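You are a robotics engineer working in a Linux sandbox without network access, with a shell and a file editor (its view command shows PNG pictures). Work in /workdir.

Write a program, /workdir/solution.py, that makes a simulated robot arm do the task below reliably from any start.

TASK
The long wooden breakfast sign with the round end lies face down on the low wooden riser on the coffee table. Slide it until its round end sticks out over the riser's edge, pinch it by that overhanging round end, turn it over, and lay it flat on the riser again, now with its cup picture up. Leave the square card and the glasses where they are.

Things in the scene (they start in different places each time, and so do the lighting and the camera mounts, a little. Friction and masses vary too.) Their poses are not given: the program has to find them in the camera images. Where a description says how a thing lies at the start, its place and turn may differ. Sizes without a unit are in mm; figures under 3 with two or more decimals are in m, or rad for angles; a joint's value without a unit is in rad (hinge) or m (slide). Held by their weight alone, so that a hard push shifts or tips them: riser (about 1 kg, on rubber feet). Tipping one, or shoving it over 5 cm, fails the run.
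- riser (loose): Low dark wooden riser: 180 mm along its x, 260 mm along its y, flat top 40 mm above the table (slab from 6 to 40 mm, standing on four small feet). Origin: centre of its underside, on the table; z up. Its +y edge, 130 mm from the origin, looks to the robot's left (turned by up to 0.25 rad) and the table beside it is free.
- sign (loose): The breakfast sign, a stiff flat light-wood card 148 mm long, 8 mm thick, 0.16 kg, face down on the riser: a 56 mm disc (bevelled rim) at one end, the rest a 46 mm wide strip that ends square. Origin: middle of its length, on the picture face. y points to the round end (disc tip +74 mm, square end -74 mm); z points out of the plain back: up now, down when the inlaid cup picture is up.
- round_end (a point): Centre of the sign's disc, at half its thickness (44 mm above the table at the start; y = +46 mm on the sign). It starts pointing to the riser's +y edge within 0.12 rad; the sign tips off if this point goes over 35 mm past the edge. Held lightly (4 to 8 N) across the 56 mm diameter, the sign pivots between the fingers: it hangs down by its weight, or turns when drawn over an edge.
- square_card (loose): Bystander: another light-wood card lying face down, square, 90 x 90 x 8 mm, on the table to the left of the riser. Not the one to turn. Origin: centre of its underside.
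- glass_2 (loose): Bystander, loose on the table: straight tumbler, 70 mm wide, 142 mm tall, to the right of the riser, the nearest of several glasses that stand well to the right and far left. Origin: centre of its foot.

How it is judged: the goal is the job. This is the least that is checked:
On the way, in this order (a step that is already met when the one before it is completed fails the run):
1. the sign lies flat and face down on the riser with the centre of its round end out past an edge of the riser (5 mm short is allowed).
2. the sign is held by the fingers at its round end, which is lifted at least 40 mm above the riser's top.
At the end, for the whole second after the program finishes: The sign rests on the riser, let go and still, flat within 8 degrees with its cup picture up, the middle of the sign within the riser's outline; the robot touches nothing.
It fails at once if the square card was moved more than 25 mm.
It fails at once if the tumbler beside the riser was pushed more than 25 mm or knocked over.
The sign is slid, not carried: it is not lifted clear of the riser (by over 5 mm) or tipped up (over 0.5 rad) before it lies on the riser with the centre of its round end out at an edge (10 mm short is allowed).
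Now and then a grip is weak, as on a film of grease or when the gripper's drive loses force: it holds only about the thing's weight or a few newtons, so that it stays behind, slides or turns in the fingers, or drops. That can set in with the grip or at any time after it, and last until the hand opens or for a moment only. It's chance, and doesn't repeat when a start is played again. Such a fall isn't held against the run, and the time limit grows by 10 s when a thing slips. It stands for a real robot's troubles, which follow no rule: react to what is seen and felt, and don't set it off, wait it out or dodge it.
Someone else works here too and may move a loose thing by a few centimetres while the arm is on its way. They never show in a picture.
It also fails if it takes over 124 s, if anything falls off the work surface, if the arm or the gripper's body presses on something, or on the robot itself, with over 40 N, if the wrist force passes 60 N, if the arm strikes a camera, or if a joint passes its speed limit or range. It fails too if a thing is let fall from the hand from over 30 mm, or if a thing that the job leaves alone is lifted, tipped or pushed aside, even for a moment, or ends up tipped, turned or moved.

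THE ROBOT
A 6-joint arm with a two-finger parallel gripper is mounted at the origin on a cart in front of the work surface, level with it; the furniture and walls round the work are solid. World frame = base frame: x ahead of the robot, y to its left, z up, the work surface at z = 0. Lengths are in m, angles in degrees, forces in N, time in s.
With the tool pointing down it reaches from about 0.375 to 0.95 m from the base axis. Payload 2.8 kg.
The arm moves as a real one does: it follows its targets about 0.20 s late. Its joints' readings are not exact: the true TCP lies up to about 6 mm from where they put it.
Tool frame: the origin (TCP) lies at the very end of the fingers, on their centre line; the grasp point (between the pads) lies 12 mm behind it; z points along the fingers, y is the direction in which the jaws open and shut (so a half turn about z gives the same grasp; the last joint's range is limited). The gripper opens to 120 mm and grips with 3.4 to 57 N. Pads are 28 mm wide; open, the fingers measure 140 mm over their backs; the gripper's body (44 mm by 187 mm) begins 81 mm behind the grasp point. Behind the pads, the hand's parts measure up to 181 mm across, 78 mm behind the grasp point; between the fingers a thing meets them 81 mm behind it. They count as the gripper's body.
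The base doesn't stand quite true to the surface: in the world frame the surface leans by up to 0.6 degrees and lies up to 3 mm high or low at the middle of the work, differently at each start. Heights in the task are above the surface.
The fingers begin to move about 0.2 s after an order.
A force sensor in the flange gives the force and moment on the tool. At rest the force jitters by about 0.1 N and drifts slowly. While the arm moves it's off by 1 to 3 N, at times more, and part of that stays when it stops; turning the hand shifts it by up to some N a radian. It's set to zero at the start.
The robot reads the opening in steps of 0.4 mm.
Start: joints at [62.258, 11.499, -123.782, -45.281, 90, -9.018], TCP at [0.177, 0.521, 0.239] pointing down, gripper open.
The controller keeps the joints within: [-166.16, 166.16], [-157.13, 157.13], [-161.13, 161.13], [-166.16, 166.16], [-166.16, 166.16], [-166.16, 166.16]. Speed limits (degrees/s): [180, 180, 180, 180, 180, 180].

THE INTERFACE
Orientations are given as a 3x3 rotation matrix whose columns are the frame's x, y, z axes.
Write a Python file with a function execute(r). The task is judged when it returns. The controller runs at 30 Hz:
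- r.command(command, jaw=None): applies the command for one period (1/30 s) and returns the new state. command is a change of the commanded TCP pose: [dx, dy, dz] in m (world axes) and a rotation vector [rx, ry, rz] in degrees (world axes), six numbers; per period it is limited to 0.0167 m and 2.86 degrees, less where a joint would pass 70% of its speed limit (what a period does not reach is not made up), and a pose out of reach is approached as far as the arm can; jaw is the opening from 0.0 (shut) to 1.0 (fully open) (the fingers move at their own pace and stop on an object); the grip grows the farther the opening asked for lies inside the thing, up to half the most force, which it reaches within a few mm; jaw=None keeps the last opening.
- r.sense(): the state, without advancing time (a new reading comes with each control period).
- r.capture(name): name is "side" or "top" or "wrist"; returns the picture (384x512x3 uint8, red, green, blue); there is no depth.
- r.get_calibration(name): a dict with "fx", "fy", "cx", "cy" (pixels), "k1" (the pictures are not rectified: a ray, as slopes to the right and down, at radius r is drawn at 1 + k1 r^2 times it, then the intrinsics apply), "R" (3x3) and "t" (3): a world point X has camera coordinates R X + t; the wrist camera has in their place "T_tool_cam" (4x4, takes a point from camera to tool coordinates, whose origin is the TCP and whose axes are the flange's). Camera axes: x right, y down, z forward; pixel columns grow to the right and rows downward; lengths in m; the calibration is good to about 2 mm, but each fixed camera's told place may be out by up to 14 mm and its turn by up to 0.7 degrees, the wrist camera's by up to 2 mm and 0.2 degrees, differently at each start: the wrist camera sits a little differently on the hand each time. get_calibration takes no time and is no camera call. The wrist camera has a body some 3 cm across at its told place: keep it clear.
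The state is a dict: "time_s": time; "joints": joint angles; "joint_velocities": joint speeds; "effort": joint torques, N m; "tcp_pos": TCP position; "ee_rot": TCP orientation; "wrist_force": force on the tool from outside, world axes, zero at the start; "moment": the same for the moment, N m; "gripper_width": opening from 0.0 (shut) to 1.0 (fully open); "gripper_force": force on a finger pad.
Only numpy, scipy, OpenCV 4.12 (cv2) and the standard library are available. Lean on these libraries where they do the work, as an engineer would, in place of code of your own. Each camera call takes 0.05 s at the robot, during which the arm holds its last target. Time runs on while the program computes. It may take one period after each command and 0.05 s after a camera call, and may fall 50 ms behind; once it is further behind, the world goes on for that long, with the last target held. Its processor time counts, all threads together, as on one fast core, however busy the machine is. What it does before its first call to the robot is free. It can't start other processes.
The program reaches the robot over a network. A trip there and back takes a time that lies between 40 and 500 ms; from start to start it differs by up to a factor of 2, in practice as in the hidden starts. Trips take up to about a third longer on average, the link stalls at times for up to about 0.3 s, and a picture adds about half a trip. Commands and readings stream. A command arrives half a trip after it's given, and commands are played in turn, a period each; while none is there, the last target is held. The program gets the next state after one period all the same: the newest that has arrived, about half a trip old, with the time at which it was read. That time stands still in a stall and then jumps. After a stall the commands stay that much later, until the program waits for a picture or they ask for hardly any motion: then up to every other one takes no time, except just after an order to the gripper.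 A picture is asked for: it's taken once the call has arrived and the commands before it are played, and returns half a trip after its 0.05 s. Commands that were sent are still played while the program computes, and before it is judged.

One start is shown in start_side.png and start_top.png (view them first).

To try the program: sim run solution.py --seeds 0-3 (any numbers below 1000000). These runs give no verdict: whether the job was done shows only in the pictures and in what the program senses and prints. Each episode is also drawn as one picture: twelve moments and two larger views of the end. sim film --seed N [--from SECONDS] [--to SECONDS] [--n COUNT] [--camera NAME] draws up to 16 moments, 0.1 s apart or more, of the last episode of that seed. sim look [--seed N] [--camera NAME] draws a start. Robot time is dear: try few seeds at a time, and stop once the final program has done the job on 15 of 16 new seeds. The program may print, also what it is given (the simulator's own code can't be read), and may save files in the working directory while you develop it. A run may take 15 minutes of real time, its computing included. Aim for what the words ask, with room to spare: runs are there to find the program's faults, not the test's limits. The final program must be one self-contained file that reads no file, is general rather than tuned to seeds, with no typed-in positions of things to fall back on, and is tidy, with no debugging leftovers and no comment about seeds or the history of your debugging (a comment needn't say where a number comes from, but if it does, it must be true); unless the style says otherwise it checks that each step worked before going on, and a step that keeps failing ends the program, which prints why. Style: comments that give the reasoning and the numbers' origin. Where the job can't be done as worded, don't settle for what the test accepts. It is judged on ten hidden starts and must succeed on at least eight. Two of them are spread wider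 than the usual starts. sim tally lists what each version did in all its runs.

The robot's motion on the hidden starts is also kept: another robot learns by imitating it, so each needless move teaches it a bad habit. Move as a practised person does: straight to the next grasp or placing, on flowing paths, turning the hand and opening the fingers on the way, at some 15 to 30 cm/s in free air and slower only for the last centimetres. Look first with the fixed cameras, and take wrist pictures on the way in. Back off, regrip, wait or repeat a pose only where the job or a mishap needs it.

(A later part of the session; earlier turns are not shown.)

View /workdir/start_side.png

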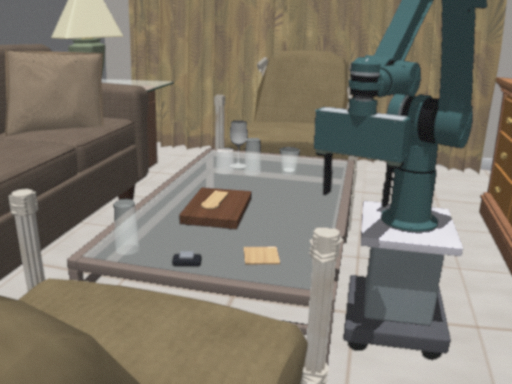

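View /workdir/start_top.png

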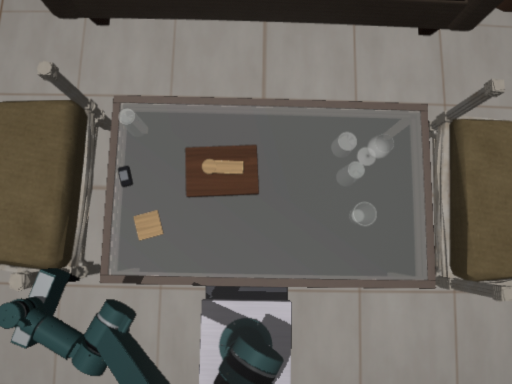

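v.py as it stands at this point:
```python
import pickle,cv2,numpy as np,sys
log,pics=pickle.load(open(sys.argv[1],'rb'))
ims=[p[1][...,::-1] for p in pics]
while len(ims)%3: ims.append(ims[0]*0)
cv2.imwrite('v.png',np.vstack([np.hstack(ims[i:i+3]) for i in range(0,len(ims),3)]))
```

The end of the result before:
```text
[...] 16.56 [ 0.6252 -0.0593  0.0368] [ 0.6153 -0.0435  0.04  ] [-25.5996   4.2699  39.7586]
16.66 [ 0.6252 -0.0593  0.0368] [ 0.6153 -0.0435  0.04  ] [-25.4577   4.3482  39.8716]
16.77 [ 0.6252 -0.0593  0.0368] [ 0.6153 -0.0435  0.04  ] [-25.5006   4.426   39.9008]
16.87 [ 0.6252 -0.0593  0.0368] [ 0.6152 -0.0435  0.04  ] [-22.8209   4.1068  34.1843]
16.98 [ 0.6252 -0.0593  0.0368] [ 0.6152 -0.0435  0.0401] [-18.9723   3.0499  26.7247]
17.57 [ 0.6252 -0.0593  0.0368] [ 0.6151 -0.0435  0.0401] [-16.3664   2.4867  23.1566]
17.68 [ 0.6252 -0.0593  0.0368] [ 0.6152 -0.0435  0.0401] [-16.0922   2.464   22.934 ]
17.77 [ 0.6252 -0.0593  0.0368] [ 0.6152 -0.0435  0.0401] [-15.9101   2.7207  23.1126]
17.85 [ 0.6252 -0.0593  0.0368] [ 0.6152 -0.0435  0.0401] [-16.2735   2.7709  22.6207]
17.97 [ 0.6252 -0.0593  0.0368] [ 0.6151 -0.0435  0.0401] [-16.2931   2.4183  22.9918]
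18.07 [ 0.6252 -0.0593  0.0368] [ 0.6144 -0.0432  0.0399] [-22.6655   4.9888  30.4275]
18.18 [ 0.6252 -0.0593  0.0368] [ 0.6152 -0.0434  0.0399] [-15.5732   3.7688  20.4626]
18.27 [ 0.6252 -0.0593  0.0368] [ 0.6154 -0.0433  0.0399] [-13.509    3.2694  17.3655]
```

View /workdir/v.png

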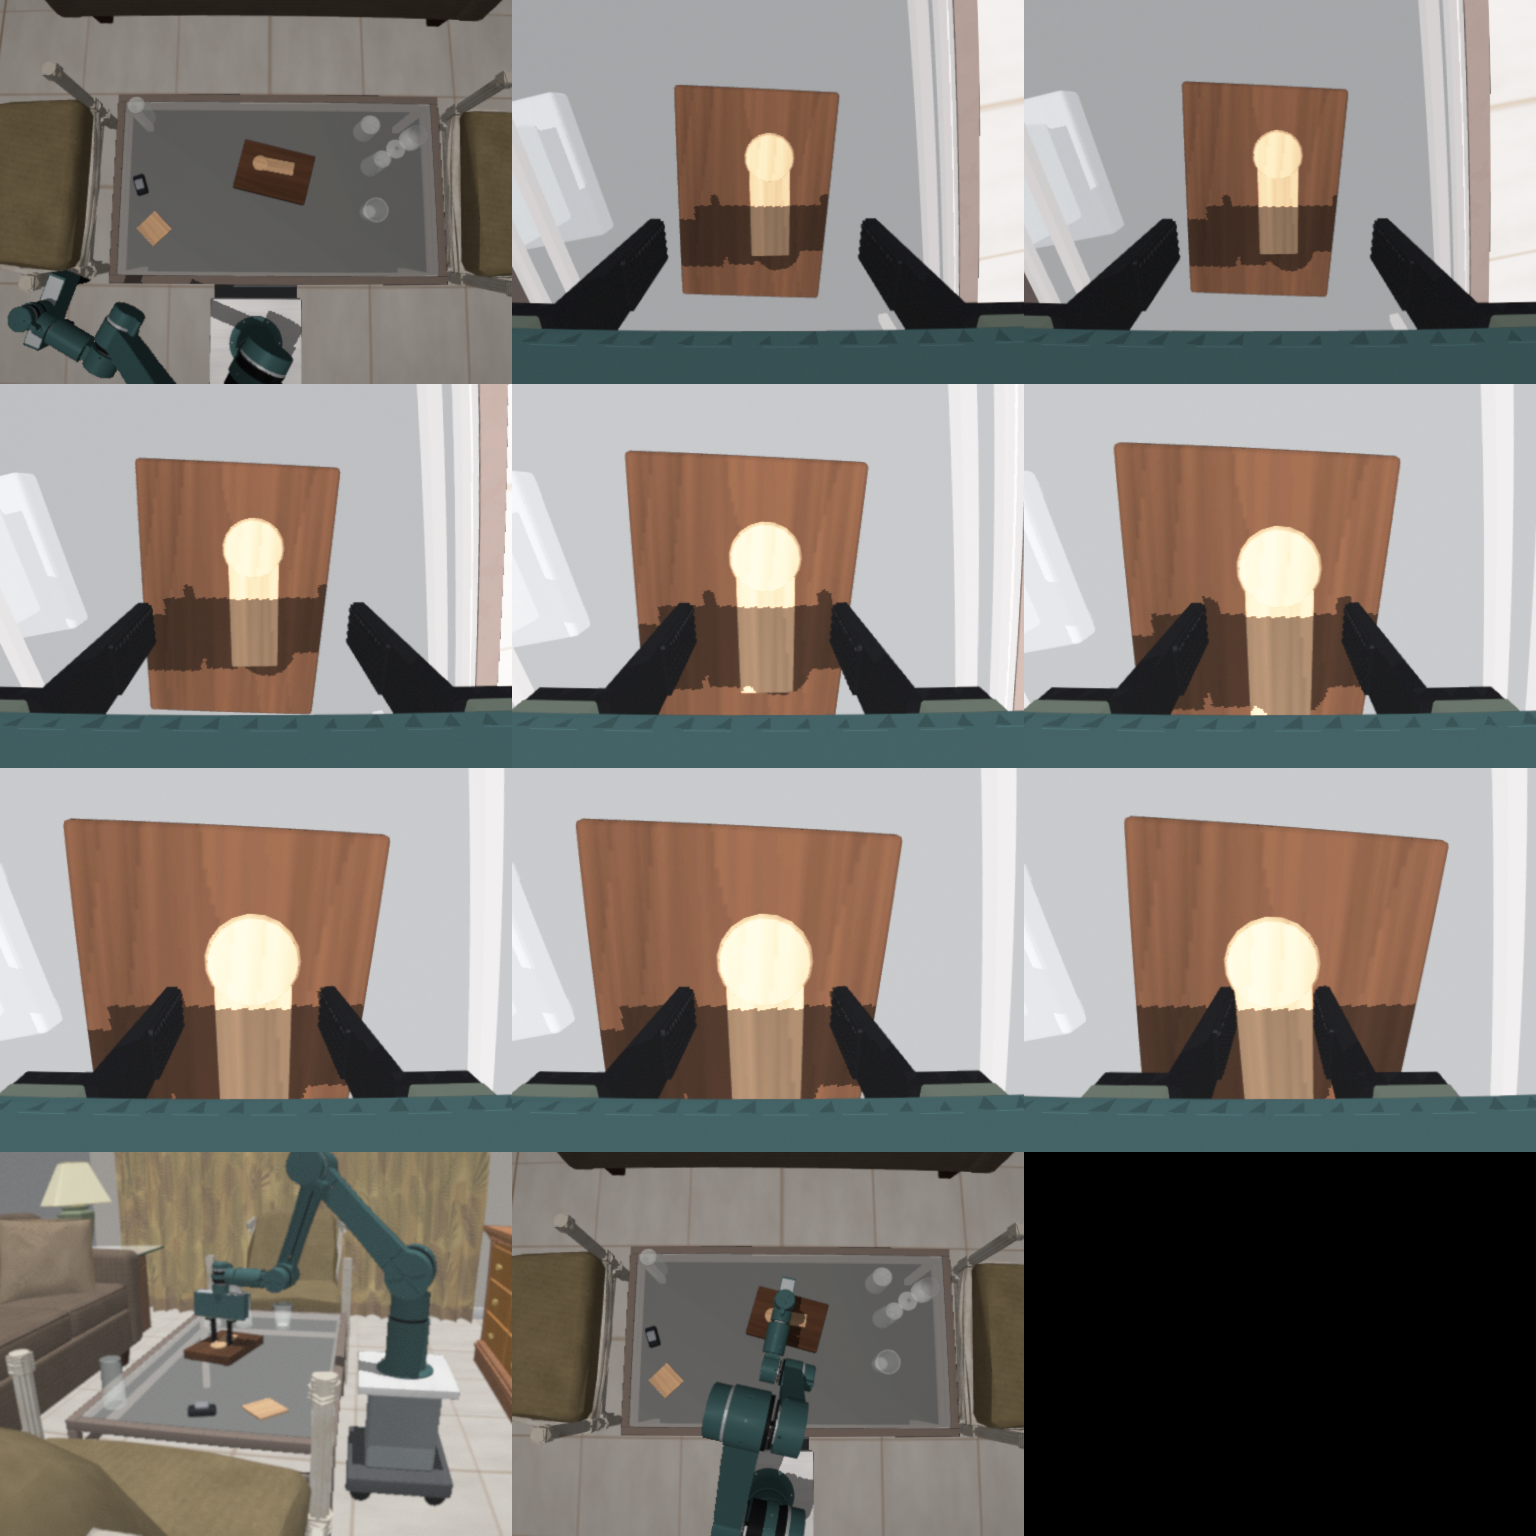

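```bash
cd /workdir; python3 -c "
import pickle,numpy as np,cv2
np.set_printoptions(precision=4,suppress=True,linewidth=220)
log,pics=pickle.load(open('d/e1.pkl','rb'))
t=pics[0][1]; w=pics[3][1]
print(t[165,230:320:4].T); print(t[228,135:175:3].T)
print(w[170,132:146].T,w[170,218:232].T,w[240,225:238].T,w[240,138:160].T,w[70:84,240].T,sep='\n')
a=cv2.resize(w[60:340,110:390],None,fx=3,fy=3,interpolation=cv2.INTER_NEAREST)
b=cv2.resize(t[120:220,220:320],(840,840),interpolation=cv2.INTER_NEAREST)
cv2.imwrite('v.png',np.hstack([a,b])[...,::-1])
for p in pics: print(p[3]['ee_rot'][:,2],p[3]['gripper_width']*120)
"
```

View /workdir/v.png

```text
[[ 90  90  77  73  73  73 164 176 178 172 152 153 154 152 152 155 104  70  71  70  68  87  90]
 [ 90  90  63  46  47  47 127 138 139 135 118 120 121 118 119 121  79  46  45  44  43  85  90]
 [ 88  88  55  31  32  32  95 103 104 101  89  90  91  89  89  90  58  31  30  30  29  81  86]]
[[ 96 156 159 167 172 166 168 173 171 178 164 168 131  93]
 [ 94 122 125 130 134 130 132 135 134 139 129 131 111  92]
 [ 92  93  94  98 101  97  99 101 101 105  97  99  93  92]]
[[190 190 190 190 190 190 190 187 156 133 133 135 132 130]
 [191 192 191 192 192 192 191 186 131  95  91  92  91  90]
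 [193 194 194 194 194 194 194 188 122  74  69  68  67  67]]
[[146 145 146 146 162 210 247 254 255 255 255 255 255 255]
 [100  98  99 100 118 164 220 244 251 251 250 249 249 248]
 [ 74  74  75  75  91 128 174 210 224 225 223 220 219 218]]
[[ 78  79  79  81  90 126 159 165 168 170 172 173 172]
 [ 56  56  55  57  67 101 129 135 136 138 139 141 140]
 [ 43  43  43  44  51  79 102 107 109 110 111 112 111]]
[[33 28 35 32 30 26 27 28 29 27 29 28 26 27 27 31 49 69 70 69 69 71]
 [33 29 35 32 30 26 27 28 29 28 29 27 27 27 27 30 39 49 49 50 50 51]
 [36 31 37 34 30 28 29 31 32 30 29 28 28 28 30 30 35 40 38 39 38 39]]
[[190 190 190 190 190 190 189 179 155 140 148 155 159 161]
 [191 192 191 192 192 191 190 178 140 101 102 105 108 109]
 [194 194 193 194 194 194 192 179 134  80  75  77  80  81]]
[-0.0045 -0.0087 -1.    ] 119.97401732178547
[ 0.0042  0.0087 -1.    ] 119.97401732178547
[ 0.0033  0.0092 -1.    ] 119.97401732178547
[ 0.0036  0.0092 -1.    ] 119.97401732178547
[ 0.0035  0.0092 -1.    ] 84.09393737508327
[ 0.0014  0.0097 -1.    ] 84.09393737508327
[ 0.0076  0.0072 -0.9999] 84.46768820786143
[ 0.0066  0.0078 -0.9999] 84.09393737508327
[ 0.0078  0.009  -0.9999] 48.213857428381075
[ 0.0079  0.009  -0.9999] 48.213857428381075
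[ 0.0078  0.009  -0.9999] 48.213857428381075
```

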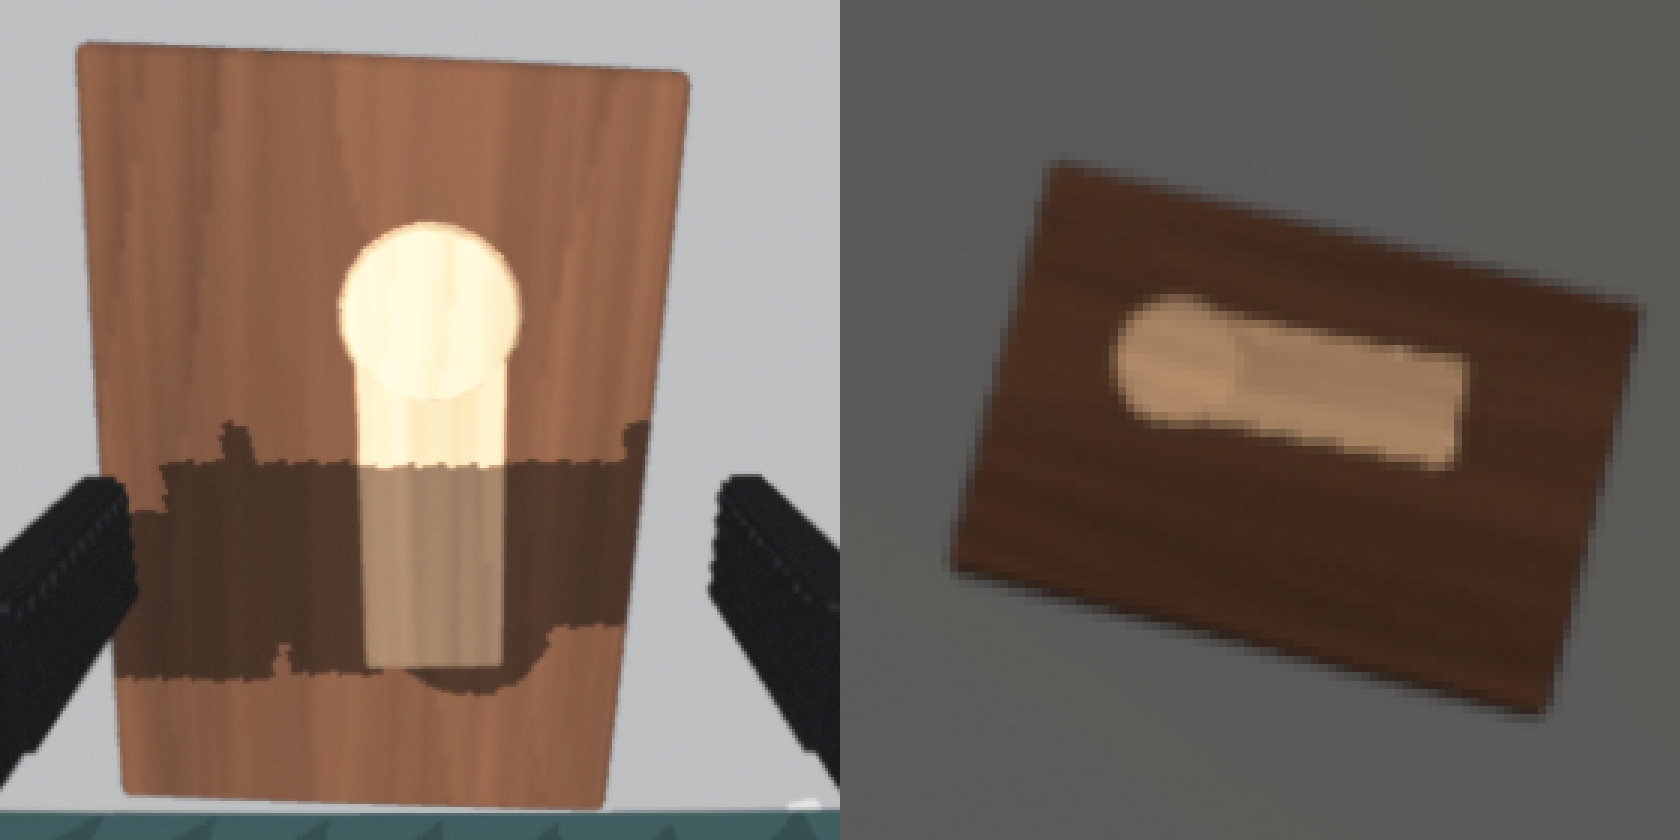

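```bash
cd /workdir; cat > vis.py <<'E'
import cv2
import numpy as np
from scipy.optimize import least_squares
from scipy.spatial.transform import Rotation

cv2.setNumThreads(1)
UP = np.array([0.0, 0.0, 1.0])
RISER_HALF = np.array([0.090, 0.130])
RISER_TOP = 0.040
SLAB = 0.034
THICK = 0.008
DISC_R = 0.028
DISC_Y = 0.046
STRIP_HALF = 0.023
TAIL_Y = -0.074

def rot_z(yaw):
    return Rotation.from_rotvec([0, 0, yaw]).as_matrix()

class Frame:
    def __init__(self, pos, rot):
        self.pos, self.rot = np.array(pos, float), rot
    def world(self, p):
        return self.pos + np.asarray(p) @ self.rot.T
    def local(self, p):
        return (np.asarray(p) - self.pos) @ self.rot
    @property
    def yaw(self):
        return np.arctan2(-self.rot[0, 1], self.rot[1, 1])

class View:
    def __init__(self, image, cal, state):
        self.image, self.cal = image.astype(np.float32), cal
        if "T_tool_cam" in cal:
            mount = np.asarray(cal["T_tool_cam"])
            tool = Frame(state["tcp_pos"], state["ee_rot"])
            self.cam = Frame(tool.world(mount[:3, 3]), tool.rot @ mount[:3, :3])
        else:
            rot = np.asarray(cal["R"]).T
            self.cam = Frame(-rot @ cal["t"], rot)
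    def project(self, points):
        c, q = self.cal, self.cam.local(points)
        slope = q[..., :2] / np.maximum(q[..., 2:], 1e-3)
        r2 = np.minimum((slope ** 2).sum(-1, keepdims=True), 2.0)
        return slope * (1 + c["k1"] * r2) * [c["fx"], c["fy"]] + [c["cx"], c["cy"]]
    def colours(self, pixels):
        return cv2.remap(self.image, pixels.astype(np.float32), None, cv2.INTER_LINEAR)
    def plan(self, frame, half, cell):
        nx, ny = (int(h / cell) for h in half)
        x, y = np.meshgrid(np.arange(-nx, nx + 1) * cell, np.arange(-ny, ny + 1) * cell)
        grid = np.dstack([x, y, 0 * x])
        return self.colours(self.project(frame.world(grid))), grid

def hidden(rgb):
    r, g, b = np.moveaxis(rgb, -1, 0)
    return (g > 1.15 * r) | ((r < 55) & (r < 1.15 * b + 2))

def wooden(rgb):
    r, g, b = np.moveaxis(rgb, -1, 0)
    return (r > 1.4 * b) & (r > 1.12 * g)

def riser_shape(p, grow=0.0):
    return (np.abs(p[..., :2]) < RISER_HALF + grow).all(-1)

def sign_shape(p, grow=0.0):
    x, y = p[..., 0], p[..., 1]
    strip = (np.abs(x) < STRIP_HALF + grow) & (y > TAIL_Y - grow) & (y < DISC_Y)
    return strip | (np.hypot(x, y - DISC_Y) < DISC_R + grow)

def match(evidence, grid, shape, reach, margin, yaws):
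    cell = grid[0, 1, 0] - grid[0, 0, 0]
    n = int((reach + margin) / cell)
    p = np.dstack(np.meshgrid(*[np.arange(-n, n + 1) * cell] * 2))
    inside = shape(p); rim = shape(p, margin) & ~inside
    template = np.float32(0.5 * inside / inside.sum() - 0.5 * rim / rim.sum())
    best = (-np.inf, None, None)
    for yaw in yaws:
        turn = cv2.getRotationMatrix2D((n, n), -np.degrees(yaw), 1.0)
        turned = cv2.warpAffine(template, turn, template.shape)
        _, score, _, (col, row) = cv2.minMaxLoc(cv2.matchTemplate(np.float32(evidence), turned, cv2.TM_CCORR))
        if score > best[0]:
            best = (score, grid[row + n, col + n], yaw)
    return best

def riser_outline(eye):
    points, normals = [], []
    for axis in (0, 1):
        for side in (-1, 1):
            along = np.linspace(-1, 1, 30) * (RISER_HALF[1 - axis] - 0.010)
            p = np.zeros((len(along), 3))
            p[:, axis], p[:, 1 - axis] = side * RISER_HALF[axis], along
            if side * eye[axis] > RISER_HALF[axis]:
                p[:, 2] = -SLAB
            points.append(p)
            normals.append(np.tile(side * np.eye(3)[axis], (len(p), 1)))
    return np.vstack(points), np.vstack(normals)

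def sign_outline(eye):
    a = np.radians(np.linspace(-25, 205, 40))
    ring = np.c_[np.cos(a), np.sin(a), 0 * a]
    points, normals = [DISC_R * ring + [0, DISC_Y, 0]], [ring]
    for side in (-1, 1):
        points.append(np.linspace([side * STRIP_HALF, TAIL_Y + 0.005, 0], [side * STRIP_HALF, 0.024, 0], 20))
        normals.append(np.tile([side, 0, 0], (20, 1)))
    points.append(np.linspace([-0.018, TAIL_Y, 0], [0.018, TAIL_Y, 0], 8))
    normals.append(np.tile([0, -1, 0], (8, 1)))
    points, normals = np.vstack(points), np.vstack(normals)
    facing = ((eye - points) * normals).sum(1) > 0
    points[len(ring):, 2] = np.where(facing, -THICK / 2, THICK / 2)[len(ring):]
    return points, normals

def find_edges(view, points, normals, span, is_edge):
    pixels = view.project(points)
    tangent = view.project(points + 1e-3 * np.cross(UP, normals)) - pixels
    out = np.c_[tangent[:, 1], -tangent[:, 0]]
    out *= np.sign(((view.project(points + 1e-3 * normals) - pixels) * out).sum(1, keepdims=True))
    out /= np.linalg.norm(out, axis=1, keepdims=True) + 1e-12
    half = 5
    steps = np.arange(-2 * span - half, 2 * span + half + 1) * 0.5
    rgb = view.colours(pixels[:, None] + steps[:, None] * out[:, None])
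    inner, outer = rgb[:, :-2 * half], rgb[:, 2 * half:]
    valid = is_edge(inner, outer) & ~hidden(inner) & ~hidden(outer)
    sharp = np.linalg.norm(rgb[:, half + 1:1 - half] - rgb[:, half - 1:-half - 1], axis=2) * valid
    k, i = sharp.argmax(1), np.arange(len(points))
    window = rgb[i[:, None], k[:, None] + np.arange(2 * half + 1)]
    jump = window[:, :1] - window[:, -1:]
    share = ((window - window[:, -1:]) * jump).sum(2) / ((jump ** 2).sum(2) + 1e-6)
    offset = steps[k] + 0.5 * (np.clip(share, 0, 1).sum(1) - 0.5)
    edge = pixels + offset[:, None] * out
    seen = (edge > 4).all(1) & (edge < np.array(view.image.shape[1::-1]) - 5).all(1)
    return edge, out, (sharp[i, k] > 8) & seen

def fit(view, frame, outline, is_edge, sigma):
    def moved(q):
        q = q * sigma
        return Frame(frame.world(q[:3]), frame.rot @ Rotation.from_rotvec(q[3:]).as_matrix())
    points, normals = outline(frame.local(view.cam.pos))
    q = np.zeros(6)
    for span in (8, 3):
        now = moved(q)
        edge, out, ok = find_edges(view, now.world(points), normals @ now.rot.T, span, is_edge)
        def misfit(q):
            return ((view.project(moved(q).world(points[ok])) - edge[ok]) * out[ok]).sum(1)
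        q = least_squares(lambda q: np.r_[misfit(q), 0.5*q], q, loss="soft_l1", f_scale=0.4, x_scale='jac', max_nfev=15, ftol=1e-4).x
    good = np.zeros(len(points), bool)
    good[ok] = np.abs(misfit(q)) < 1.2
    global DBG; DBG=(edge,ok,good,misfit(q))
    return moved(q), good.mean()

def riser_edge(inner, outer):
    return wooden(inner) & ~wooden(outer)

def sign_edge(inner, outer):
    return inner[..., 1] > 1.15 * outer[..., 1]

def find_riser(view, guess, half, turn, free):
    rgb, grid = view.plan(guess, half, 0.005)
    evidence = np.where(wooden(rgb), 1.0, -1.0) * ~hidden(rgb)
    score, at, yaw = match(evidence, grid, riser_shape, 0.16, 0.02, np.arange(-turn, turn + 0.01, 0.05))
    fr,sh=fit(view, Frame(guess.world(at), guess.rot @ rot_z(yaw)), riser_outline, riser_edge, free)
    return fr,sh,score

def find_sign(view, riser, yaws):
    level = Frame(riser.world([0, 0, THICK / 2]), riser.rot)
    rgb, grid = view.plan(level, RISER_HALF + 0.085, 0.003)
    r, g, b = np.moveaxis(rgb + 1, -1, 0)
    on_top = riser_shape(grid) & ~hidden(rgb)
    pale = (g / r > 1.06 * np.median((g / r)[on_top])) & (g > 0.9 * np.median(g[on_top]))
    pale &= on_top | (r > 1.25 * b) | (g > 245)
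    evidence = np.where(pale, 1.0, -1.0) * ~hidden(rgb)
    score, at, yaw = match(evidence, grid, sign_shape, 0.078, 0.009, yaws)
    fr,sh=fit(view, Frame(level.world(at), level.rot @ rot_z(yaw)), sign_outline, sign_edge, np.array([.01,.01,1e-5,1e-5,1e-5,.1]))
    return fr,sh,score
E
cat > t1.py <<'E'
import pickle,time,sys,vis
from vis import *
np.set_printoptions(precision=4,suppress=True,linewidth=220)
log,pics=pickle.load(open(sys.argv[1],'rb'))
g=Frame([.6,0,.04],np.eye(3))
for n,im,cal,s in pics:
    if n=='side': continue
    v=View(im,cal,s); t=time.process_time()
    if n=='top': R,sh,sc=find_riser(v,Frame([.6,0,.04],np.eye(3)),(.4,.55),.5,np.array([.02,.02,1e-5,1e-5,1e-5,.1]))
    else: R,sh,sc=find_riser(v,g,(.26,.26),.2,np.array([.02,.02,.01,.007,.007,.1]))
    t1=time.process_time(); res=vis.DBG[3].std()
    S,sh2,sc2=find_sign(v,R,np.arange(-.3,.31,.075))
    g=R
    print(n,s['tcp_pos'][2].round(3),R.pos,R.rot[:2,2],'%.4f %.2f %.2f res %.2f'%(R.yaw,sh,sc,res),'|',S.pos,'%.4f %.2f %.2f'%(S.yaw,sh2,sc2),'t %.3f %.3f'%(t1-t,time.process_time()-t1))
E
python3 t1.py d/e1.pkl
```

```text
top 0.235 [ 0.604  -0.0628  0.04  ] [-0. -0.] -0.2521 1.00 0.89 res 0.08 | [ 0.6259 -0.0588  0.044 ] -0.1947 1.00 0.57 t 0.021 0.012
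wrist 0.195 [ 0.5955 -0.0677  0.0344] [ 0.0098 -0.0005] -0.2391 1.00 0.90 res 0.15 | [ 0.6161 -0.0639  0.0382] -0.1820 1.00 0.82 t 0.017 0.010
wrist 0.195 [ 0.5928 -0.0646  0.0356] [0.0103 0.0003] -0.2413 1.00 0.82 res 0.15 | [ 0.6132 -0.0608  0.0394] -0.1842 1.00 0.82 t 0.016 0.012
wrist 0.135 [ 0.5931 -0.0644  0.0356] [0.0159 0.0009] -0.2413 0.94 0.81 res 0.18 | [ 0.6134 -0.0604  0.0393] -0.1848 1.00 0.81 t 0.014 0.012
wrist 0.095 [ 0.5933 -0.0643  0.0356] [ 0.014  -0.0046] -0.2410 0.57 0.61 res 0.08 | [ 0.6136 -0.0602  0.0394] -0.1849 0.93 0.79 t 0.014 0.012
wrist 0.062 [ 0.5934 -0.0642  0.036 ] [ 0.013  -0.0047] -0.2411 0.53 0.54 res 0.07 | [ 0.6139 -0.06    0.0398] -0.1848 0.90 0.77 t 0.014 0.011
wrist 0.04 [ 0.5935 -0.0642  0.0363] [ 0.012 -0.004] -0.2414 0.52 0.50 res 0.07 | [ 0.6141 -0.0599  0.0401] -0.1847 0.82 0.70 t 0.013 0.011
wrist 0.04 [ 0.5934 -0.0642  0.0364] [ 0.0106 -0.004 ] -0.2415 0.52 0.50 res 0.07 | [ 0.6141 -0.0599  0.0402] -0.1852 0.82 0.70 t 0.013 0.010
wrist 0.04 [ 0.6111 -0.0681  0.0361] [ 0.0094 -0.0054] -0.2634 0.56 0.48 res 0.07 | [ 0.6133 -0.0611  0.0401] -0.1521 0.80 0.62 t 0.018 0.011
top 0.04 [ 0.6216 -0.0669  0.04  ] [ 0. -0.] -0.2741 0.85 0.70 res 0.13 | [ 0.6249 -0.0604  0.044 ] -0.1720 0.66 0.38 t 0.019 0.009
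```

```bash
cd /workdir; cat > t2.py <<'E'
import pickle,sys
from vis import *
log,pics=pickle.load(open('d/e1.pkl','rb'))
o=[]
for k in (2,4):
    n,im,cal,s=pics[k]; v=View(im,cal,s); T=Frame(s['tcp_pos'],s['ee_rot']); w=s['gripper_width']*.06
    big=cv2.resize((255*(im/255)**.6).astype(np.uint8),None,fx=8,fy=8,interpolation=cv2.INTER_NEAREST)
    for sg in(-1,1):
        for p in [(.014,w,0),(-.014,w,0),(.014,w+.01,0),(.014,w,-.024),(-.014,w,-.024)]:
            q=v.project(T.world(np.array(p)*[1,sg,1])); cv2.circle(big,tuple(((q+.5)*8).astype(int)),3,(255,0,0),-1)
    c=int(v.project(T.world([0,w,0]))[0]); d=int(v.project(T.world([0,-w,0]))[0])
    o.append(np.hstack([big[210*8:285*8,(d-55)*8:(d+20)*8],big[210*8:285*8,(c-20)*8:(c+55)*8]]))
cv2.imwrite('v.png',np.vstack(o)[...,::-1])
E
python3 t2.py
```

View /workdir/v.png

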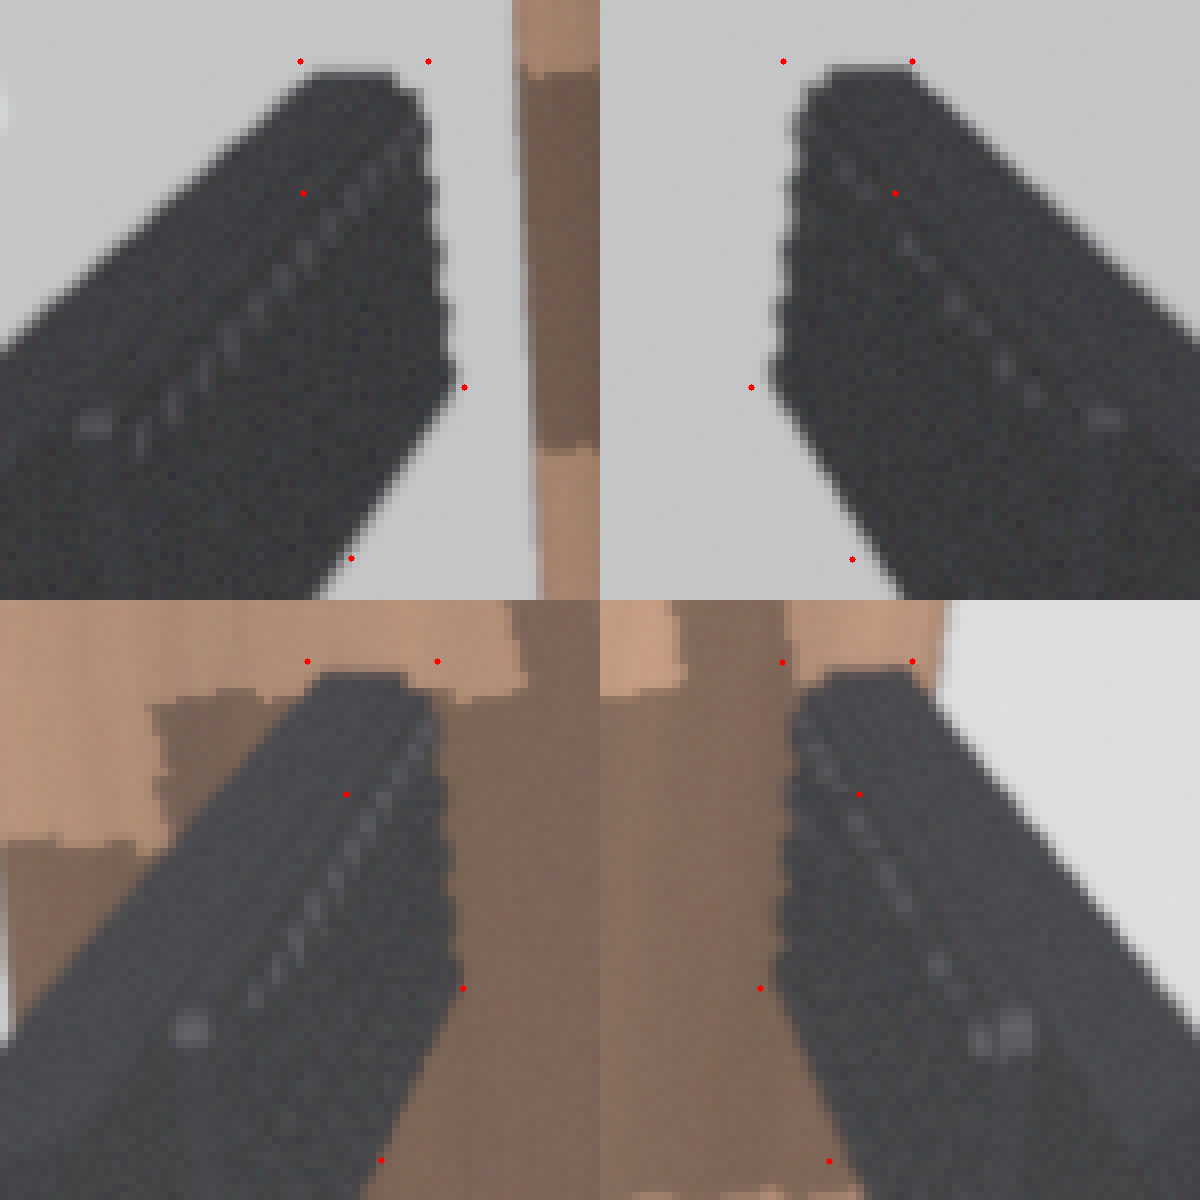

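```bash
cd /workdir; python3 -c "
import pickle,numpy as np
np.set_printoptions(precision=4,suppress=True,linewidth=200)
log,pics=pickle.load(open('d/e1.pkl','rb'))
for l in log[78:92]+log[108:190:3]: print(round(l['time_s'],2),l['cmd'],l['tcp_pos'],l['jaw'],round(l['gripper_width']*120,1))
"
cat vis.py > e2.py; cat >> e2.py <<'E'
import pickle
np.set_printoptions(precision=4,suppress=True,linewidth=200)
DT=1/30
def down(frame):
    return frame.rot@np.array([[0,1,0],[1,0,0],[0,0,-1.]])
def bez(*p,n=80):
    from scipy.interpolate import BPoly
    return BPoly(np.array(p)[:,None],[0,1])(np.linspace(0,1,n))
class A:
    def __init__(s,r):
        s.r=r; s.s=r.sense(); s.p=s.s['tcp_pos'].copy(); s.R=s.s['ee_rot'].copy(); s.log=[]; s.pics=[]; s.jaw=120.
    def step(s,p,R,jaw=None):
        if jaw is not None: s.jaw=jaw
        s.s=s.r.command(np.r_[p-s.p,Rotation.from_matrix(R@s.R.T).as_rotvec(degrees=True)],None if jaw is None else jaw/120); s.p=p.copy(); s.R=R.copy()
        s.log.append(dict(s.s,cmd=s.p,jaw=s.jaw))
    def go(s,path,R=None,v=.25,jaw=None,acc=.6):
        d=np.r_[0,np.cumsum(np.linalg.norm(np.diff(path,axis=0),axis=1))]
        lim=np.minimum(v,np.sqrt(2*acc*np.minimum(d,d[-1]-d)))
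        t=np.r_[0,np.cumsum(np.diff(d)/(0.5*(lim[1:]+lim[:-1])))]
        R0=s.R; rv=np.zeros(3) if R is None else Rotation.from_matrix(R@R0.T).as_rotvec()
        n=int(np.ceil(t[-1]/DT))
        for u in np.arange(1,n+1)/n:
            s.step(np.array([np.interp(u*t[-1],t,c) for c in path.T]),Rotation.from_rotvec(rv*u*u*(3-2*u)).as_matrix()@R0,jaw)
    def wait(s,T,jaw=None):
        for i in range(round(T*30)): s.step(s.p,s.R,jaw)
    def pic(s,n):
        t0=s.s['time_s']; im=s.r.capture(n); s.s=s.r.sense(); c=s.r.get_calibration(n); s.pics.append((n,im,c,s.s)); print('pic',n,t0,s.s['time_s'],s.s['tcp_pos'],s.s['tcp_pos']-s.p); return View(im,c,s.s)
    def sync(s): s.p=s.s['tcp_pos'].copy(); s.R=s.s['ee_rot'].copy()
def execute(r):
    a=A(r)
    try:
        v=a.pic('top'); R,*_=find_riser(v,Frame([.6,0,.04],np.eye(3)),(.4,.55),.5,np.array([.02,.02,1e-5,1e-5,1e-5,.1]))
        S,*_=find_sign(v,R,np.arange(-.3,.31,.075)); print(R.pos,R.yaw,R.local(S.pos),S.yaw)
        h=S.world([0,.035,.08])
        a.go(bez(a.p,(a.p+h)/2+[0,0,.04],h),down(S),.3); a.wait(.3)
        v=a.pic('wrist'); a.sync()
        R,*q=find_riser(v,R,(.26,.26),.2,np.array([.02,.02,.01,.007,.007,.1])); S,*q2=find_sign(v,R,np.arange(-.3,.31,.075)); print(R.pos,R.rot[:,2],R.yaw,R.local(S.pos),S.yaw,q,q2)
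        g=S.world([0,.008,.003])
        a.go(bez(a.p,g+[0,0,.04],g),down(S),.15,jaw=80); a.wait(.7)
        f0=a.s['wrist_force'][2]
        for i in range(200):
            a.step(a.p-[0,0,.00005],a.R)
            if a.s['wrist_force'][2]-f0>2.5: break
        a.wait(.3); tz=R.local(a.s['tcp_pos'])[2]; print('touch',tz,R.local(a.p),a.s['wrist_force'])
        R=Frame(R.world([0,0,tz]),R.rot); S=Frame(S.world([0,0,tz]),S.rot)
        a.go(bez(a.p,S.world([0,.008,-.0005])),v=.05); a.wait(.3)
        a.wait(1.2,46.5); print(a.s['gripper_width']*120,a.s['gripper_force']); a.pic('wrist')
        x=R.local(S.pos)[0]
        S=Frame(R.world([x,.151-.046,.004]),R.rot)
        a.go(bez(a.p,S.world([0,.008,-.0005])),down(S),v=.15); a.wait(.4,72); v=a.pic('wrist')
        S2,*q2=find_sign(v,R,np.arange(-.3,.31,.075)); print(R.local(S2.pos),S2.yaw-R.yaw,q2)
        a.go(bez(a.p,S.world([0,.046,.003]),S.world([0,.046,.003]),S.world([0,.046,-.008])),v=.1)
        for w in [58,57.5,57.2,57,56.8,56.6,56.4,56.2,56,55.8]:
            a.wait(1,w); print(w,a.s['gripper_width']*120,a.s['gripper_force'])
            if a.s['gripper_force']>4.5: break
        a.pic('wrist')
        th=np.radians(np.linspace(0,177,178)); L=.119
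        y=L*np.cos(th)-L-.008*np.clip((th-1.45)/.24,0,1)+.025*np.clip((th-2.3)/.8,0,1)**2; z=L*np.sin(th)
        P=a.p+np.c_[0*y,y,z]@R.rot.T
        for k in range(0,177,45):
            a.go(P[k:k+46],v=.15); a.wait(.3); a.pic('wrist'); print(a.s['gripper_force'],a.s['wrist_force'])
        a.wait(.6,80); a.go(bez(a.p,a.p+[0,0,.04],a.p+[0,.02,.09])); a.wait(.3); a.pic('wrist'); a.pic('top'); a.pic('side')
    finally:
        pickle.dump((a.log,a.pics),open('/workdir/d/e2.pkl','wb'))
E
sed -i 's/np.linspace(0,177,178)/np.linspace(0,176.5,178)/' e2.py
sim run e2.py --seeds 1; python3 v.py d/e2.pkl
```

View /workdir/v.png

```text
3.52 [ 0.6252 -0.0593  0.19  ] [ 0.6145 -0.043   0.195 ] 1.0 120.0
3.56 [ 0.6252 -0.0593  0.19  ] [ 0.6146 -0.0431  0.195 ] 1.0 120.0
3.59 [ 0.6252 -0.0593  0.19  ] [ 0.6147 -0.0431  0.195 ] 1.0 120.0
3.62 [ 0.6252 -0.0593  0.19  ] [ 0.6147 -0.0432  0.1949] 1.0 120.0
3.63 [ 0.6252 -0.0593  0.19  ] [ 0.6147 -0.0432  0.1949] 1.0 120.0
3.67 [ 0.6252 -0.0593  0.19  ] [ 0.6147 -0.0432  0.1949] 1.0 120.0
3.72 [ 0.6252 -0.0593  0.19  ] [ 0.6147 -0.0433  0.1949] 1.0 120.0
3.76 [ 0.6252 -0.0593  0.19  ] [ 0.6148 -0.0433  0.1949] 1.0 120.0
3.79 [ 0.6252 -0.0593  0.19  ] [ 0.6148 -0.0433  0.1948] 1.0 120.0
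3.83 [ 0.6252 -0.0593  0.19  ] [ 0.6148 -0.0434  0.1949] 1.0 120.0
3.85 [ 0.6252 -0.0593  0.19  ] [ 0.6148 -0.0434  0.1948] 1.0 120.0
3.88 [ 0.6252 -0.0593  0.19  ] [ 0.6148 -0.0434  0.1948] 1.0 120.0
4.43 [ 0.6252 -0.0593  0.19  ] [ 0.6149 -0.0435  0.1948] 1.0 120.0
4.47 [ 0.6252 -0.0593  0.1898] [ 0.6149 -0.0435  0.1948] 1.0 120.0
5.03 [ 0.6252 -0.0593  0.1457] [ 0.6146 -0.0434  0.1932] 1.0 120.0
5.13 [ 0.6252 -0.0593  0.1373] [ 0.6156 -0.0436  0.1896] 1.0 120.0
5.22 [ 0.6252 -0.0593  0.1321] [ 0.618  -0.0442  0.1863] 1.0 120.0
5.33 [ 0.6252 -0.0593  0.1302] [ 0.6162 -0.0438  0.1737] 1.0 120.0
5.43 [ 0.6252 -0.0593  0.13  ] [ 0.6155 -0.0436  0.1626] 1.0 120.0
5.53 [ 0.6252 -0.0593  0.13  ] [ 0.6152 -0.0436  0.153 ] 1.0 120.0
5.63 [ 0.6252 -0.0593  0.13  ] [ 0.6148 -0.0435  0.1439] 1.0 120.0
5.72 [ 0.6252 -0.0593  0.13  ] [ 0.6148 -0.0435  0.1389] 1.0 120.0
5.8 [ 0.6252 -0.0593  0.13  ] [ 0.6148 -0.0435  0.1368] 1.0 120.0
6.45 [ 0.6252 -0.0593  0.13  ] [ 0.6149 -0.0435  0.1349] 0.7 120.0
6.56 [ 0.6252 -0.0593  0.1292] [ 0.6149 -0.0435  0.1348] 0.7 120.0
6.63 [ 0.6252 -0.0593  0.1265] [ 0.6149 -0.0435  0.1348] 0.7 120.0
6.75 [ 0.6252 -0.0593  0.1216] [ 0.6148 -0.0435  0.1348] 0.7 120.0
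6.85 [ 0.6252 -0.0593  0.1149] [ 0.6149 -0.0435  0.1348] 0.7 120.0
6.96 [ 0.6252 -0.0593  0.1075] [ 0.6148 -0.0435  0.1345] 0.7 113.6
7.03 [ 0.6252 -0.0593  0.1005] [ 0.6151 -0.0435  0.1341] 0.7 95.7
7.16 [ 0.6252 -0.0593  0.0949] [ 0.6152 -0.0435  0.1309] 0.7 84.8
7.23 [ 0.6252 -0.0593  0.0914] [ 0.6151 -0.0435  0.1274] 0.7 84.1
7.35 [ 0.6252 -0.0593  0.0901] [ 0.6149 -0.0435  0.1201] 0.7 84.1
7.44 [ 0.6252 -0.0593  0.09  ] [ 0.6148 -0.0434  0.1136] 0.7 84.1
7.55 [ 0.6252 -0.0593  0.09  ] [ 0.6147 -0.0435  0.1062] 0.7 84.1
7.66 [ 0.6252 -0.0593  0.09  ] [ 0.6146 -0.0434  0.1004] 0.7 84.1
7.73 [ 0.6252 -0.0593  0.09  ] [ 0.6147 -0.0435  0.0977] 0.7 84.1
7.86 [ 0.6252 -0.0593  0.09  ] [ 0.6148 -0.0435  0.0957] 0.7 84.1
8.44 [ 0.6252 -0.0593  0.09  ] [ 0.6149 -0.0435  0.0949] 0.7 84.1
8.56 [ 0.6252 -0.0593  0.0894] [ 0.6149 -0.0435  0.0949] 0.7 84.1
8.64 [ 0.6252 -0.0593  0.0872] [ 0.6149 -0.0435  0.0948] 0.7 84.1
8.76 [ 0.6252 -0.0593  0.0833] [ 0.6149 -0.0435  0.0948] 0.7 84.1
seed 1: ran (35.75 s, 0.05 s of it while the program computed)
  peaks (forces smoothed over 0.04 s; joint_speed as a share of its limit): {'wrist_N': 16.89, 'joint_speed': 0.3}
  printed:
    pic top 0.0 0.4417 [0.1757 0.5194 0.2349] [-0.      0.      0.0001]
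    [0.5768 0.0049 0.04  ] 0.22197929361445326 [-0.0095 -0.0165  0.004 ] 0.19950201456095315
    pic wrist 3.4583 4.1083 [0.5648 0.0229 0.1279] [0.0006 0.0018 0.0039]
    [ 0.5835 -0.0159  0.0317] [-0.0009  0.0003  1.    ] 0.2255760854029476 [-0.0107 -0.017   0.004 ] 0.20380929318517435 [np.float64(0.6583333333333333), 0.6277128458023071] [np.float64(0.9886363636363636), 0.768470287322998]
    touch 0.005891444057758408 [-0.0105 -0.009   0.0051] [-3.9533  3.0267 10.3116]
    46.345103264490334 0.0
    pic wrist 9.0917 9.7583 [ 0.5762 -0.0274  0.0412] [ 0.0009 -0.0004  0.0001]
    pic wrist 11.2333 11.9 [0.5481 0.0914 0.0408] [ 0.0003 -0.0004 -0.0002]
    [-0.012   0.0896  0.004 ] -0.010816827674935608 [np.float64(0.4431818181818182), 0.7598893046379089]
    58 57.93137908061292 0.0
    57.5 57.55762824783477 0.02301861997693777
    57.2 57.18387741505662 0.09505339432507753
    57 57.18387741505662 0.1310912612825632
    56.8 56.81012658227847 0.13413334731012583
    56.6 56.43637574950033 0.13644852675497532
    56.4 56.43637574950033 0.13613360468298197
    56.2 56.06262491672218 0.13581697829067707
    56 56.06262491672218 0.13602313119918108
    55.8 55.688874083944036 0.5882053636014462
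    pic wrist 22.5083 23.2 [0.5397 0.1286 0.0334] [ 0.0004 -0.0003 -0.0001]
    pic wrist 24.3667 25.0667 [0.5473 0.095  0.1171] [ 0.0004 -0.0002 -0.0003]
    0.5823889933526516 [ 1.7442  1.9556 -0.9788]
    pic wrist 26.275 26.9583 [0.5667 0.0097 0.1525] [ 0.0001 -0.     -0.    ]
    0.6111353449523449 [ 1.1372  1.8953 -1.2451]
    pic wrist 28.1417 28.8083 [ 0.5866 -0.0763  0.1184] [ 0.0003 -0.0001  0.0001]
    0.0 [ 1.4385  1.6768 -0.0539]
    pic wrist 29.9333 30.5917 [ 0.59   -0.0884  0.0414] [ 0.0011 -0.001   0.0005]
    0.08636938996914978 [1.4757 1.8688 0.3384]
    pic wrist 32.275 32.95 [ 0.5881 -0.0676  0.1296] [-0.0008 -0.0002 -0.0013]
    pic top 32.95 33.6167 [ 0.5882 -0.0675  0.13  ] [-0.0007 -0.0001 -0.0009]
    pic side 33.6167 34.2083 [ 0.589  -0.0677  0.1306] [ 0.0001 -0.0003 -0.0003]
seed 1 drawn, picture: /workdir/pics/film_3_1.png
1 run
```

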